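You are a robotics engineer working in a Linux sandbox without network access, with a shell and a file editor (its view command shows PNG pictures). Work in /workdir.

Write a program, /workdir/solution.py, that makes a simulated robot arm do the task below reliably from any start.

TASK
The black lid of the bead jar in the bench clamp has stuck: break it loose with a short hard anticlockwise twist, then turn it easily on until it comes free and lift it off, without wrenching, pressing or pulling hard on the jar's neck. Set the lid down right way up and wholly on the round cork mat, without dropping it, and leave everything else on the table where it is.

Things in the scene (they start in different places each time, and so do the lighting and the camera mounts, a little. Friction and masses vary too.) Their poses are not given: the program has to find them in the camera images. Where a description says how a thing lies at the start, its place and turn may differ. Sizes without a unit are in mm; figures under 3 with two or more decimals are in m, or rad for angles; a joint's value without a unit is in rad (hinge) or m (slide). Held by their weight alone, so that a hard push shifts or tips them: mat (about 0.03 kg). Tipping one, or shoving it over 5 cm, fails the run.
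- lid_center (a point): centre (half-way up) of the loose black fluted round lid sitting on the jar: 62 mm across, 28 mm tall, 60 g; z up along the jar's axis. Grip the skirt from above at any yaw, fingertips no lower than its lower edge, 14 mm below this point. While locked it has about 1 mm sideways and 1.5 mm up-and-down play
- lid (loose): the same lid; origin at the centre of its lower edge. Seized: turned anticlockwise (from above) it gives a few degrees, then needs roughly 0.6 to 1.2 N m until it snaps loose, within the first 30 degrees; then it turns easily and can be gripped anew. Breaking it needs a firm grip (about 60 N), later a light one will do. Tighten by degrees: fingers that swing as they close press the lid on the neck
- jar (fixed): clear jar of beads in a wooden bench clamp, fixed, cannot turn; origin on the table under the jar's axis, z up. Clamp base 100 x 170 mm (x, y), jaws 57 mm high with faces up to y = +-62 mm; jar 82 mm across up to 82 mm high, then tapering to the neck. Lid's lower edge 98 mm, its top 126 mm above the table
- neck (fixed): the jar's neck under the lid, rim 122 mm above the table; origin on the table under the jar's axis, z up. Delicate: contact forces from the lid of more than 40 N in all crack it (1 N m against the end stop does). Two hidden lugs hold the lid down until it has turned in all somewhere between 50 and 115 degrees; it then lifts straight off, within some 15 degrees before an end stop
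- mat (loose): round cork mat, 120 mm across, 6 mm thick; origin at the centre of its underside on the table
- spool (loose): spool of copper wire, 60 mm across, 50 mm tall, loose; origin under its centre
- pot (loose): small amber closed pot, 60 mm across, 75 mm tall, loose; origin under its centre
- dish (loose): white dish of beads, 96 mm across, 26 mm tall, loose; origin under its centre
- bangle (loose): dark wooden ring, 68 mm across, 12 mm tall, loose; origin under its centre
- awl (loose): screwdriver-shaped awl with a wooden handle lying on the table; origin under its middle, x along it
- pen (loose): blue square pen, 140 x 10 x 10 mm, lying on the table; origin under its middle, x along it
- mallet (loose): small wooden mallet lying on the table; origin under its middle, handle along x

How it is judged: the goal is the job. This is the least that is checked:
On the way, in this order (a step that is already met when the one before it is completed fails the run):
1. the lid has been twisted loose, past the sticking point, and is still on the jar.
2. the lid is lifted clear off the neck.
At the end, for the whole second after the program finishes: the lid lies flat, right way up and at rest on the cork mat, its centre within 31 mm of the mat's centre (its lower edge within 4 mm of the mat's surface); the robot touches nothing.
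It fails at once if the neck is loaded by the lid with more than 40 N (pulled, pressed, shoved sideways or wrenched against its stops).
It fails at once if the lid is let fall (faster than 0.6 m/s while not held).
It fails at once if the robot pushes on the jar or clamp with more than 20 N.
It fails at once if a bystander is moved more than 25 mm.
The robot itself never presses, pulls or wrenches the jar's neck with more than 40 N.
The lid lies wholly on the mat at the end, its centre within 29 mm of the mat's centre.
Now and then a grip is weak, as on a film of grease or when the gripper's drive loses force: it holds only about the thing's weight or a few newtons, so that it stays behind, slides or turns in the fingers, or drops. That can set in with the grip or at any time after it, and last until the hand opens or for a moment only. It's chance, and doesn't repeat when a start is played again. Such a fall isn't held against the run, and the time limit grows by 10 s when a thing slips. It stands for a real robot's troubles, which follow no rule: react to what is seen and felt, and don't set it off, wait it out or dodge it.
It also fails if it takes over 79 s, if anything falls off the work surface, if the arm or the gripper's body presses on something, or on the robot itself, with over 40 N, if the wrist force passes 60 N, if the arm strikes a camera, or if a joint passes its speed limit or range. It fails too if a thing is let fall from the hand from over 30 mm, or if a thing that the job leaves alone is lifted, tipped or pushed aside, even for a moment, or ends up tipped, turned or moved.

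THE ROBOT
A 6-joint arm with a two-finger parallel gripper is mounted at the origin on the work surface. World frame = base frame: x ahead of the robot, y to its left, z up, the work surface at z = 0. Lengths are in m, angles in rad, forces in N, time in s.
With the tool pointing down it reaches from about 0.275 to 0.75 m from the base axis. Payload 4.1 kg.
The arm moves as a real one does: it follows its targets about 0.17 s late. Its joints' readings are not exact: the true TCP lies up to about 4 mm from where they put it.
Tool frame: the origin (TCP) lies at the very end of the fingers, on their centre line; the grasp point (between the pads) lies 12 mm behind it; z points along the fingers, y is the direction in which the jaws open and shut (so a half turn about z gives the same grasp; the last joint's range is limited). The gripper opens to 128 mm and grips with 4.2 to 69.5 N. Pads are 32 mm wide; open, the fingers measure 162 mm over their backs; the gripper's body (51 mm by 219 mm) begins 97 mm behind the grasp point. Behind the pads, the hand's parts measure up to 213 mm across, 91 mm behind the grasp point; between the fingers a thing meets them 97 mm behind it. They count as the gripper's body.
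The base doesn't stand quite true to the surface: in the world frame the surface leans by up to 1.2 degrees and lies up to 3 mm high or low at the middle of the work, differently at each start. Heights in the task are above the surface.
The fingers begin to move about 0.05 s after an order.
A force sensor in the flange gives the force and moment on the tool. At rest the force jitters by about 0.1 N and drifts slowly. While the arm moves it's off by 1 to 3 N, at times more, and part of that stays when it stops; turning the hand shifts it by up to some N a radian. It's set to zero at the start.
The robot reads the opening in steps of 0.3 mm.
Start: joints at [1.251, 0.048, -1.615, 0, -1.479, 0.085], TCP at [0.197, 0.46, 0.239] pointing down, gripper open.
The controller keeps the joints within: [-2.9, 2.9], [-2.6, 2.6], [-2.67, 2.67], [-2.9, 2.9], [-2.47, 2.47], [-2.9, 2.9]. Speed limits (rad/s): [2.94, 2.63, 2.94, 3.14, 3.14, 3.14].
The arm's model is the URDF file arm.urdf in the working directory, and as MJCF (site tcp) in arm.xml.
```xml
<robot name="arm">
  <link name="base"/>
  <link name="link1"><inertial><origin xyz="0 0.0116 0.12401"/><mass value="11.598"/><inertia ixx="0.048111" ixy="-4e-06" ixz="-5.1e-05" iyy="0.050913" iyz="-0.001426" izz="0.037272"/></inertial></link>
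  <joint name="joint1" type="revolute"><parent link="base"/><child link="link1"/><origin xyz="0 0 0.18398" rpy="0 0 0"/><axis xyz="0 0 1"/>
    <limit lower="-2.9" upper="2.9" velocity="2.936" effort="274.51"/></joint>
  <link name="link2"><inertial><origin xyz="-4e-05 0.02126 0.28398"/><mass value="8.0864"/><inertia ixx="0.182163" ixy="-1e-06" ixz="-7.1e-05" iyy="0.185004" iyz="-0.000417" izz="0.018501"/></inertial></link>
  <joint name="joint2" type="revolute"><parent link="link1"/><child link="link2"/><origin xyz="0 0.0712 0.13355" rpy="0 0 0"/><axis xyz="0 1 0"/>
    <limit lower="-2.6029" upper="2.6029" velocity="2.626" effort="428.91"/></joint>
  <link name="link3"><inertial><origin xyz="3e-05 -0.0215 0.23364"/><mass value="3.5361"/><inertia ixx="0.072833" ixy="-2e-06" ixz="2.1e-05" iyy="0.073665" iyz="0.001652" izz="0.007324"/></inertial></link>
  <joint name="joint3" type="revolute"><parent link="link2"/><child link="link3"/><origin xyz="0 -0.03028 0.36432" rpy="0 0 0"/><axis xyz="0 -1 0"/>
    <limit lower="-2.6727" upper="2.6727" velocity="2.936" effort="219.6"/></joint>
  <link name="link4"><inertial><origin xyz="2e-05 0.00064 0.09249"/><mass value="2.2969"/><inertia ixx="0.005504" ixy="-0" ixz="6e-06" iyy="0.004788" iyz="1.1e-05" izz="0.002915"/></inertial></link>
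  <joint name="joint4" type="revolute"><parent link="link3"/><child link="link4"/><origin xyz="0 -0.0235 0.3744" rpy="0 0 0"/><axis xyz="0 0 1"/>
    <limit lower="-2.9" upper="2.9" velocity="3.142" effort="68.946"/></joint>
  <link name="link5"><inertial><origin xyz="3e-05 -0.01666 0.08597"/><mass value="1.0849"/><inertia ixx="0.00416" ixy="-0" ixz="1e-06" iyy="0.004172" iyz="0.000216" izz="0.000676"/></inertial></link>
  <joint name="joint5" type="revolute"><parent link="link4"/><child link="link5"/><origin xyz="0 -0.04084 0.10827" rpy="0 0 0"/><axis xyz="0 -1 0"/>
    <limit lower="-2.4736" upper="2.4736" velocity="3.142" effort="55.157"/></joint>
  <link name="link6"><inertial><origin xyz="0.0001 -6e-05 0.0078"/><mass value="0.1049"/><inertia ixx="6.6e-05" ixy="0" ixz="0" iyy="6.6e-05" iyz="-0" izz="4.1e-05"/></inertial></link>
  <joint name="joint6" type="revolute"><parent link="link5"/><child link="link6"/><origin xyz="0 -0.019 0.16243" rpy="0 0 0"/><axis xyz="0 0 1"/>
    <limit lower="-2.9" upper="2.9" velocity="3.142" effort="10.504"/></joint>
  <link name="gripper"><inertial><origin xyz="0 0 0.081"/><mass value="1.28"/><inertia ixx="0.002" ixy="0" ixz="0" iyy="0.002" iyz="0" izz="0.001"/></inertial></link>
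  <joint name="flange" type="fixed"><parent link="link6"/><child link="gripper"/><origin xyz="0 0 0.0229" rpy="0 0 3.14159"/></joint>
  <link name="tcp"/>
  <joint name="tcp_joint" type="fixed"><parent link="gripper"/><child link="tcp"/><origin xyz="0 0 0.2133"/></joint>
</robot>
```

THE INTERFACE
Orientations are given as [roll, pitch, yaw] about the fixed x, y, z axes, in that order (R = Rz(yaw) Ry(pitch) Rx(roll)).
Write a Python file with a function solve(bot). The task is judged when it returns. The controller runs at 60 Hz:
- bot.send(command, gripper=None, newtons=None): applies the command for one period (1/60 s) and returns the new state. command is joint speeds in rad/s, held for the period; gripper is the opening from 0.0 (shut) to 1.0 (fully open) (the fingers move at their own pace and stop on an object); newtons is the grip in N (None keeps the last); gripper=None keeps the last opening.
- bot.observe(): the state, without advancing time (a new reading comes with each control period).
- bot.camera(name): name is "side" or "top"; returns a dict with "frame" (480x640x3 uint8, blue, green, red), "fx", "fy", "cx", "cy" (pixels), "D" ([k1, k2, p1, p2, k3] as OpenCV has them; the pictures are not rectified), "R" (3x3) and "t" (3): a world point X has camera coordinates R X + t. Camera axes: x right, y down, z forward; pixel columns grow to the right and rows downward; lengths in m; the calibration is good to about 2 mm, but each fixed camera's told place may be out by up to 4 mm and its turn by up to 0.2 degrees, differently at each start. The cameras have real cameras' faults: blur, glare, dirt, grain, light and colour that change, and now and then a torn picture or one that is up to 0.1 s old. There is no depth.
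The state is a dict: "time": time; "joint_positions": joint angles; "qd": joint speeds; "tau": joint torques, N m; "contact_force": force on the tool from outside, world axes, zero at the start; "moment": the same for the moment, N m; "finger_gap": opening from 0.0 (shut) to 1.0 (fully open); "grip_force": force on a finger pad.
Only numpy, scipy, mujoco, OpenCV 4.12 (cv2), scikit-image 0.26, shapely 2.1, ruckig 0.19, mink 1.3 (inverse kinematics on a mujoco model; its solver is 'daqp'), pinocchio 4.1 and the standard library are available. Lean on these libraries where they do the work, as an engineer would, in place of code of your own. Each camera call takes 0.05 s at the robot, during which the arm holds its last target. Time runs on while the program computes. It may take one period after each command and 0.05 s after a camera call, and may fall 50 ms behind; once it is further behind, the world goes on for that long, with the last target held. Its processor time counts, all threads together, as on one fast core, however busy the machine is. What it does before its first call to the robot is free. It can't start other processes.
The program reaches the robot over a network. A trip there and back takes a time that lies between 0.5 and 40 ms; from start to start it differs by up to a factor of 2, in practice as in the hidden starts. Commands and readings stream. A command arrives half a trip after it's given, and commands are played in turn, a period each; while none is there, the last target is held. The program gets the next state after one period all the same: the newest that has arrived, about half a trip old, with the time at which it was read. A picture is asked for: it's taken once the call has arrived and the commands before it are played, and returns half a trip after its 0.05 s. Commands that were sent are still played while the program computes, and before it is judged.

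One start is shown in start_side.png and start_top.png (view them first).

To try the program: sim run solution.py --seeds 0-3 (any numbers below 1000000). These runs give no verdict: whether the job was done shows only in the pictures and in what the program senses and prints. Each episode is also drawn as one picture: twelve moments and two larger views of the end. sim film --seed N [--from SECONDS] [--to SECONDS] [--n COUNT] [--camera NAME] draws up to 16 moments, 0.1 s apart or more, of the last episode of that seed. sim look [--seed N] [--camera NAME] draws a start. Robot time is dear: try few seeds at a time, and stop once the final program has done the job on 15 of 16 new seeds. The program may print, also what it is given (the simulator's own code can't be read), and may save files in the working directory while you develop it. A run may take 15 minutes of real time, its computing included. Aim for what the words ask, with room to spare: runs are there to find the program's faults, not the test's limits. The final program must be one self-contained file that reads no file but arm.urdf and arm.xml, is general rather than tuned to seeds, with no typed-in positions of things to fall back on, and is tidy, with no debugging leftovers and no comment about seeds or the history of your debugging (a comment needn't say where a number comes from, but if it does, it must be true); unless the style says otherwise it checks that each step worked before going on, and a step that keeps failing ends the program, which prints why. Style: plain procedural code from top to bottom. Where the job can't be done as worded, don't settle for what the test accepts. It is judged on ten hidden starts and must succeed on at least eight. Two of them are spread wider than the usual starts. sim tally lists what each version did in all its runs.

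View /workdir/start_side.png

View /workdir/start_top.png

```bash
cd /workdir; ls -la; cat arm.xml; sim --help; nproc
```

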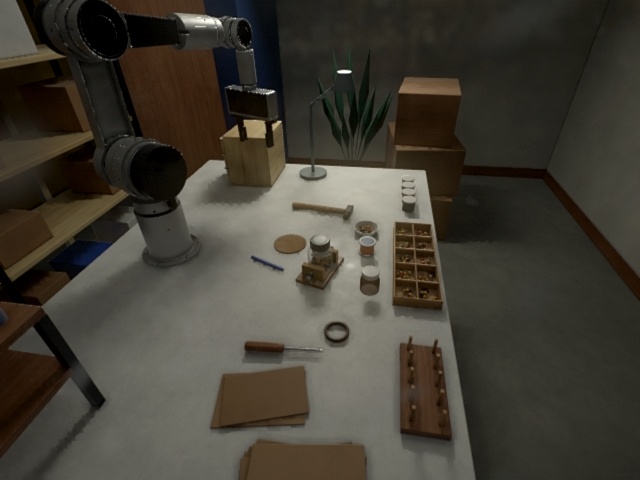

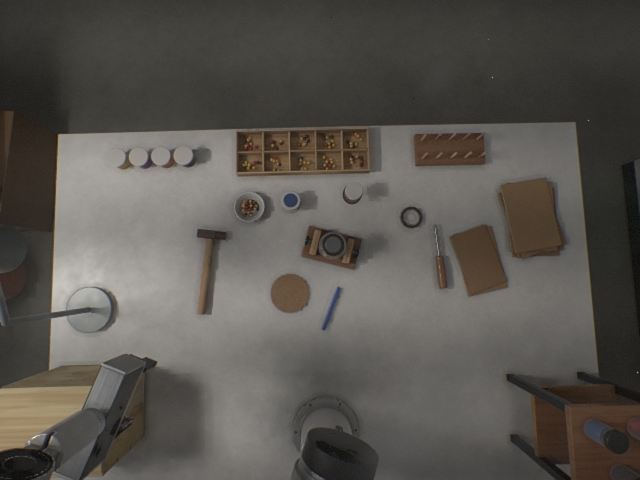

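```text
total 704
drwxr-xr-x  3 agent agent   4096 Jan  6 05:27 .
drwxr-xr-x 23 root  root    4096 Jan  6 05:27 ..
-rw-r--r--  1 agent agent   3057 Jan  1  1970 arm.urdf
-rw-r--r--  1 agent agent   2093 Jan  1  1970 arm.xml
drwxr-xr-x  2 agent agent   4096 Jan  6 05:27 pics
-rw-r--r--  1 agent agent 343679 Jan  1  1970 start_side.png
-rw-r--r--  1 agent agent 353083 Jan  1  1970 start_top.png
<mujoco model="arm">
  <compiler angle="radian" eulerseq="XYZ"/>
  <worldbody>
    <body name="link1" pos="0 0 0.18398" euler="0 0 0">
      <joint name="joint1" axis="0 0 1" range="-2.9 2.9" armature="11.5"/>
      <inertial pos="0 0.0116 0.12401" mass="11.598" fullinertia="0.048111 0.050913 0.037272 -4e-06 -5.1e-05 -0.001426"/>
      <body name="link2" pos="0 0.0712 0.13355" euler="0 0 0">
        <joint name="joint2" axis="0 1 0" range="-2.6029 2.6029" armature="32.1"/>
        <inertial pos="-4e-05 0.02126 0.28398" mass="8.0864" fullinertia="0.182163 0.185004 0.018501 -1e-06 -7.1e-05 -0.000417"/>
        <body name="link3" pos="0 -0.03028 0.36432" euler="0 0 0">
          <joint name="joint3" axis="0 -1 0" range="-2.6727 2.6727" armature="10.8"/>
          <inertial pos="3e-05 -0.0215 0.23364" mass="3.5361" fullinertia="0.072833 0.073665 0.007324 -2e-06 2.1e-05 0.001652"/>
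          <body name="link4" pos="0 -0.0235 0.3744" euler="0 0 0">
            <joint name="joint4" axis="0 0 1" range="-2.9 2.9" armature="0.627"/>
            <inertial pos="2e-05 0.00064 0.09249" mass="2.2969" fullinertia="0.005504 0.004788 0.002915 -0 6e-06 1.1e-05"/>
            <body name="link5" pos="0 -0.04084 0.10827" euler="0 0 0">
              <joint name="joint5" axis="0 -1 0" range="-2.4736 2.4736" armature="0.413"/>
              <inertial pos="3e-05 -0.01666 0.08597" mass="1.0849" fullinertia="0.00416 0.004172 0.000676 -0 1e-06 0.000216"/>
              <body name="link6" pos="0 -0.019 0.16243" euler="0 0 0">
                <joint name="joint6" axis="0 0 1" range="-2.9 2.9" armature="0.0632"/>
                <inertial pos="0.0001 -6e-05 0.0078" mass="0.1049" fullinertia="6.6e-05 6.6e-05 4.1e-05 0 0 -0"/>
                <body name="gripper" pos="0 0 0.0229" euler="0 0 3.14159">
                  <inertial pos="0 0 0.081" mass="1.28" diaginertia="0.002 0.002 0.001"/>
                  <site name="tcp" pos="0 0 0.2133"/>
                </body>
              </body>
            </body>
          </body>
        </body>
      </body>
    </body>
  </worldbody>
</mujoco>usage: sim [-h] {run,look,film,tally} ...

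positional arguments:
  {run,look,film,tally}

options:
  -h, --help            show this help message and exit
4
```

```bash
cd /workdir; for c in run look film tally; do sim $c --help; done; sim tally; for s in 1 2 3 4 5 6; do sim look --seed $s --camera top; done; ls pics
```

```text
usage: sim run [-h] [--seeds SEEDS] [--film] program

positional arguments:
  program

options:
  -h, --help     show this help message and exit
  --seeds SEEDS
  --film
usage: sim look [-h] [--seed SEED] [--camera CAMERA]

options:
  -h, --help       show this help message and exit
  --seed SEED
  --camera CAMERA
usage: sim film [-h] [--seed SEED] [--from START] [--to STOP] [--n N]
                [--camera CAMERA]

options:
  -h, --help       show this help message and exit
  --seed SEED
  --from START
  --to STOP
  --n N
  --camera CAMERA
usage: sim tally [-h] [program]

positional arguments:
  program

options:
  -h, --help  show this help message and exit
no runs yet
picture: /workdir/pics/look_1.png
picture: /workdir/pics/look_2.png
picture: /workdir/pics/look_3.png
picture: /workdir/pics/look_4.png
picture: /workdir/pics/look_5.png
picture: /workdir/pics/look_6.png
look_1.png
look_2.png
look_3.png
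look_4.png
look_5.png
look_6.png
```

```bash
cd /workdir; python -c "
import cv2,numpy as np
ims=[cv2.imread(f'pics/look_{i}.png') for i in range(1,7)]
print(ims[0].shape)
cv2.imwrite('m.png',np.vstack([np.hstack(ims[:3]),np.hstack(ims[3:])]))
"
```

View /workdir/m.png

```text
(480, 640, 3)
```

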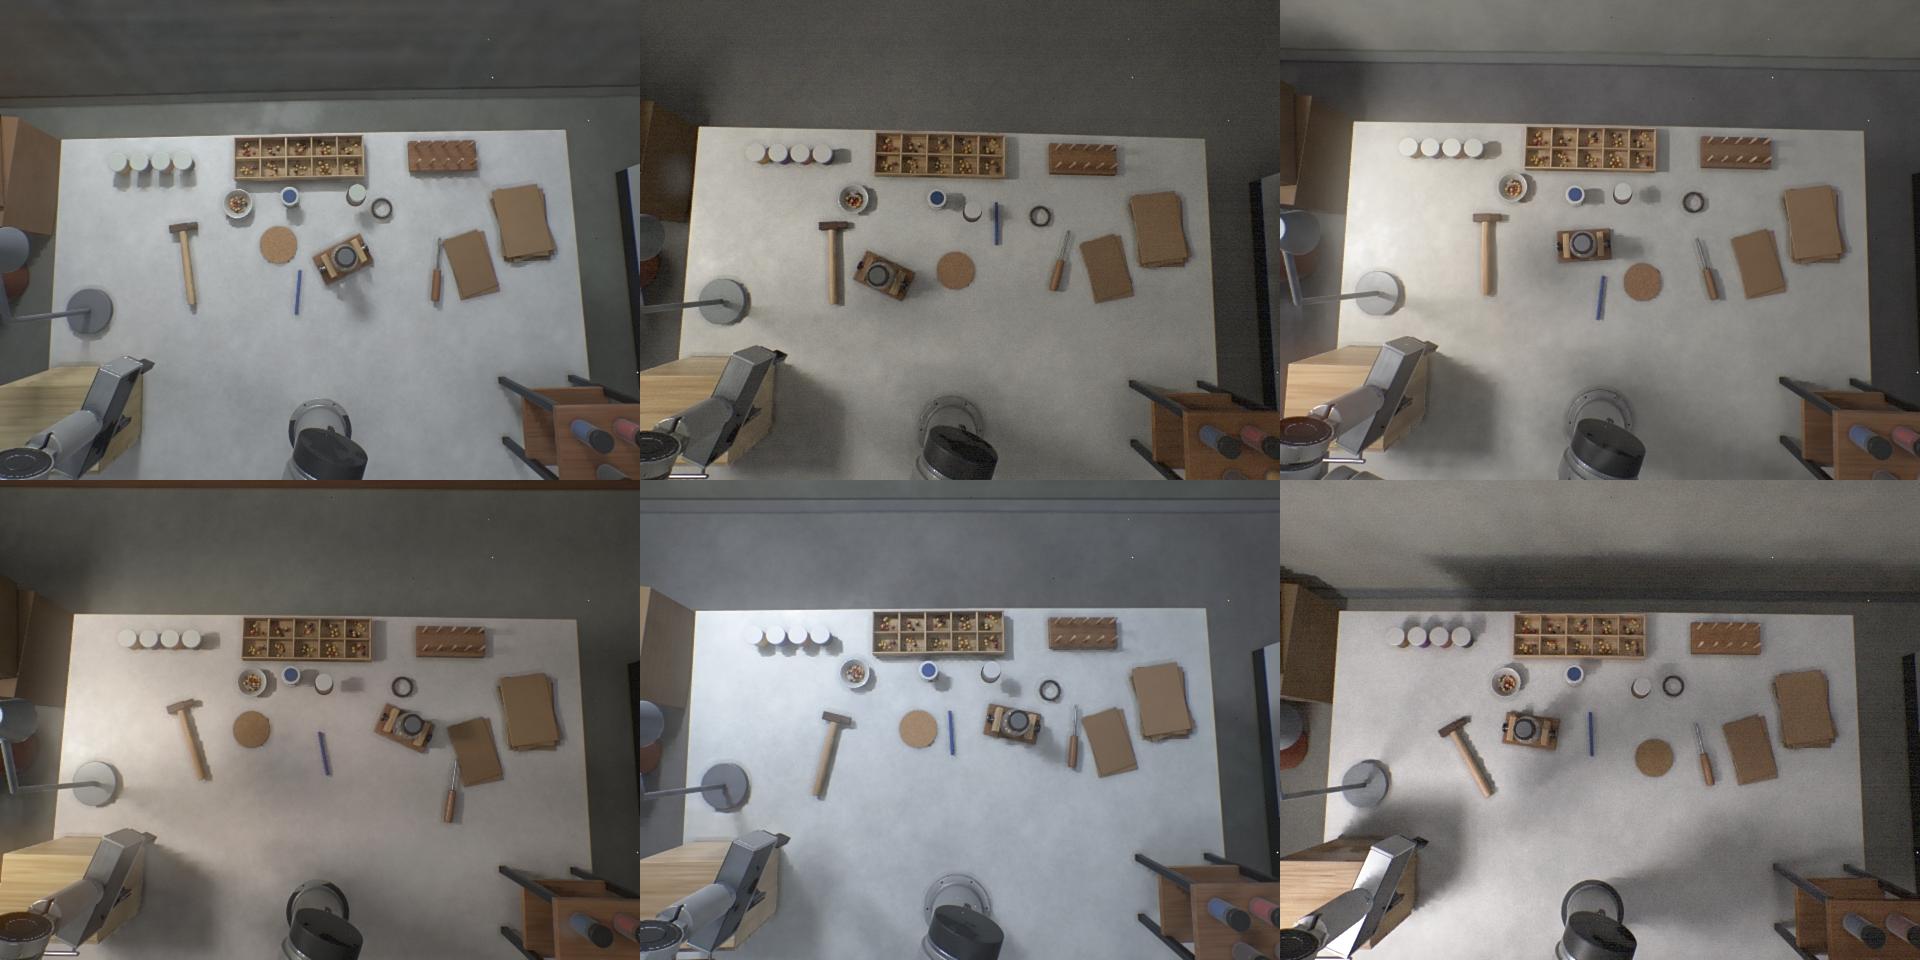

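```bash
cd /workdir; mkdir -p data; cat > grab.py <<'E'
import pickle, os, numpy as np
def solve(bot):
    d={'top':[bot.camera('top') for _ in range(5)],'side':[bot.camera('side') for _ in range(5)]}
    d['s']=[bot.send(np.zeros(6)) for _ in range(10)]
    n=len(os.listdir('data'))
    import hashlib
    h=hashlib.md5(np.asarray(d['top'][0]['t']).tobytes()).hexdigest()[:6]
    pickle.dump(d,open(f'data/{h}.pkl','wb'))
    print(h,{k:v for k,v in d['top'][0].items() if k!='frame'},{k:v for k,v in d['side'][0].items() if k!='frame'},d['s'][-1])
E
time sim run grab.py --seeds 0-1; ls data pics
```

```text
seed 0: ran (2.0 s)
  peaks (forces smoothed over 0.04 s; joint_speed as a share of its limit): {'wrist_N': 0.03, 'joint_speed': 0.0}
  printed:
    129051 {'fx': 391.31, 'fy': 390.74, 'cx': 316.67, 'cy': 237.13, 'D': array([-0.05383,  0.0624 ,  0.00013,  0.00065, -0.02057]), 'R': array([[-0.0059246 , -0.99994289, -0.00889437],
           [-0.99493543,  0.00678697, -0.10028677],
           [ 0.10034141,  0.00825517, -0.99491882]]), 't': array([-0.00557767,  0.59513346,  1.17502636])} {'fx': 348.24, 'fy': 348.24, 'cx': 324.18, 'cy': 243.70000000000002, 'D': array([0., 0., 0., 0., 0.]), 'R': array([[ 0.98534911,  0.17021937,  0.01060643],
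           [ 0.10329832, -0.54616553, -0.83128375],
           [-0.13570773,  0.82020033, -0.55574709]]), 't': array([-0.58248328,  0.01349256,  1.27693468])} {'time': 0.7, 'joint_positions': array([ 1.25089442e+00,  4.81668576e-02, -1.61448877e+00,  1.01566275e-04,
           -1.47890355e+00,  8.49094120e-02]), 'qd': array([ 0.00035456,  0.0009527 , -0.00059409, -0.00092054,  0.00090561,
            0.00023391]), 'tau': array([-7.21233760e-03, -3.73057009e+01,  3.21947862e+01, -1.51406885e+00,
            6.60403608e-02,  5.42869830e-02]), 'contact_force': array([-0.25962004, -0.08786839,  0.07157582]), 'moment': array([ 0.01376634,  0.00298873, -0.00479404]), 'grip_force': 0.0, 'finger_gap': 1.000046692607004}
seed 1: ran (1.99 s)
  peaks (forces smoothed over 0.04 s; joint_speed as a share of its limit): {'wrist_N': 0.02, 'joint_speed': 0.0}
  printed:
    f4a297 {'fx': 391.31, 'fy': 390.74, 'cx': 316.67, 'cy': 237.13, 'D': array([-0.05383,  0.0624 ,  0.00013,  0.00065, -0.02057]), 'R': array([[-2.01658736e-02, -9.99796637e-01, -1.51388988e-04],
           [-9.95417790e-01,  2.00917081e-02, -9.34866089e-02],
           [ 9.34706388e-02, -1.73454384e-03, -9.95620526e-01]]), 't': array([0.01540622, 0.59402972, 1.20024944])} {'fx': 348.24, 'fy': 348.24, 'cx': 324.18, 'cy': 243.70000000000002, 'D': array([0., 0., 0., 0., 0.]), 'R': array([[ 0.98776679,  0.15088359, -0.0393817 ],
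           [ 0.05479516, -0.57228165, -0.81822442],
           [-0.14599406,  0.80605698, -0.5735485 ]]), 't': array([-0.58040189,  0.04485073,  1.27851255])} {'time': 0.6917, 'joint_positions': array([ 1.25086070e+00,  4.81570695e-02, -1.61447795e+00,  1.01703947e-04,
           -1.47895663e+00,  8.49514563e-02]), 'qd': array([ 0.00047069,  0.00075525, -0.00041343, -0.00053976,  0.00137414,
           -0.00098014]), 'tau': array([-5.70228392e-01, -3.65456087e+01,  3.22499619e+01, -1.46633944e+00,
            1.47814208e-02, -2.77449371e-02]), 'contact_force': array([-0.05406087, -0.03582897,  0.0705184 ]), 'moment': array([0.00232009, 0.00985221, 0.00101161]), 'grip_force': 0.0, 'finger_gap': 1.000046692607004}
seed 0 drawn, picture: /workdir/pics/film_2_0.png
seed 1 drawn, picture: /workdir/pics/film_2_1.png
2 run
data:
129051.pkl
f4a297.pkl

pics:
film_2_0.png
film_2_1.png
look_1.png
look_2.png
look_3.png
look_4.png
look_5.png
look_6.png

real	0m6.653s
user	0m0.017s
sys	0m0.009s
```

```bash
cd /workdir; sed -i 's/    print(h.*/    print(h)/' grab.py; sim run grab.py --seeds 2-13 | grep -A1 printed | grep -v -e printed -e '--' | tr '\n' ' '; cat > v.py <<'E'
import pickle,glob,cv2,numpy as np
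def ortho(c,fr,z,x0=.25,x1=.8,y0=-.4,y1=.4,r=.002):
    xs=np.arange(x1,x0,-r);ys=np.arange(y1,y0,-r)
    X,Y=np.meshgrid(xs,ys,indexing='ij')
    P=np.stack([X,Y,np.full_like(X,z)],-1).reshape(-1,3)
    K=np.array([[c['fx'],0,c['cx']],[0,c['fy'],c['cy']],[0,0,1]])
    uv=cv2.projectPoints(P,cv2.Rodrigues(c['R'])[0],c['t'],K,c['D'])[0].reshape(*X.shape,2).astype(np.float32)
    return cv2.remap(fr,uv[...,0],uv[...,1],cv2.INTER_CUBIC)
if __name__=='__main__':
  T=[];S=[]
  for f in sorted(glob.glob('data/*.pkl'))[:12]:
    d=pickle.load(open(f,'rb'))
    m=np.median([c['frame'] for c in d['top']],0).astype(np.uint8)
    T.append(ortho(d['top'][0],m,.126,r=.00125))
    m=np.median([c['frame'] for c in d['side']],0).astype(np.uint8)
    S.append(cv2.resize(m[180:340,220:430],None,fx=3,fy=3,interpolation=cv2.INTER_CUBIC))
  g=lambda T:np.vstack([np.hstack(T[i:i+3]) for i in range(0,12,3)])
  cv2.imwrite('m.png',g(T));cv2.imwrite('m2.png',g(S))
E
python v.py
```

View /workdir/m.png

View /workdir/m2.png

```text
    86f5d0     e80f1b     a0aebe     1dad36     d5e366     4b10a0     5b6335     88fa87     328a08     408ef5     c10f99     52cf51
```

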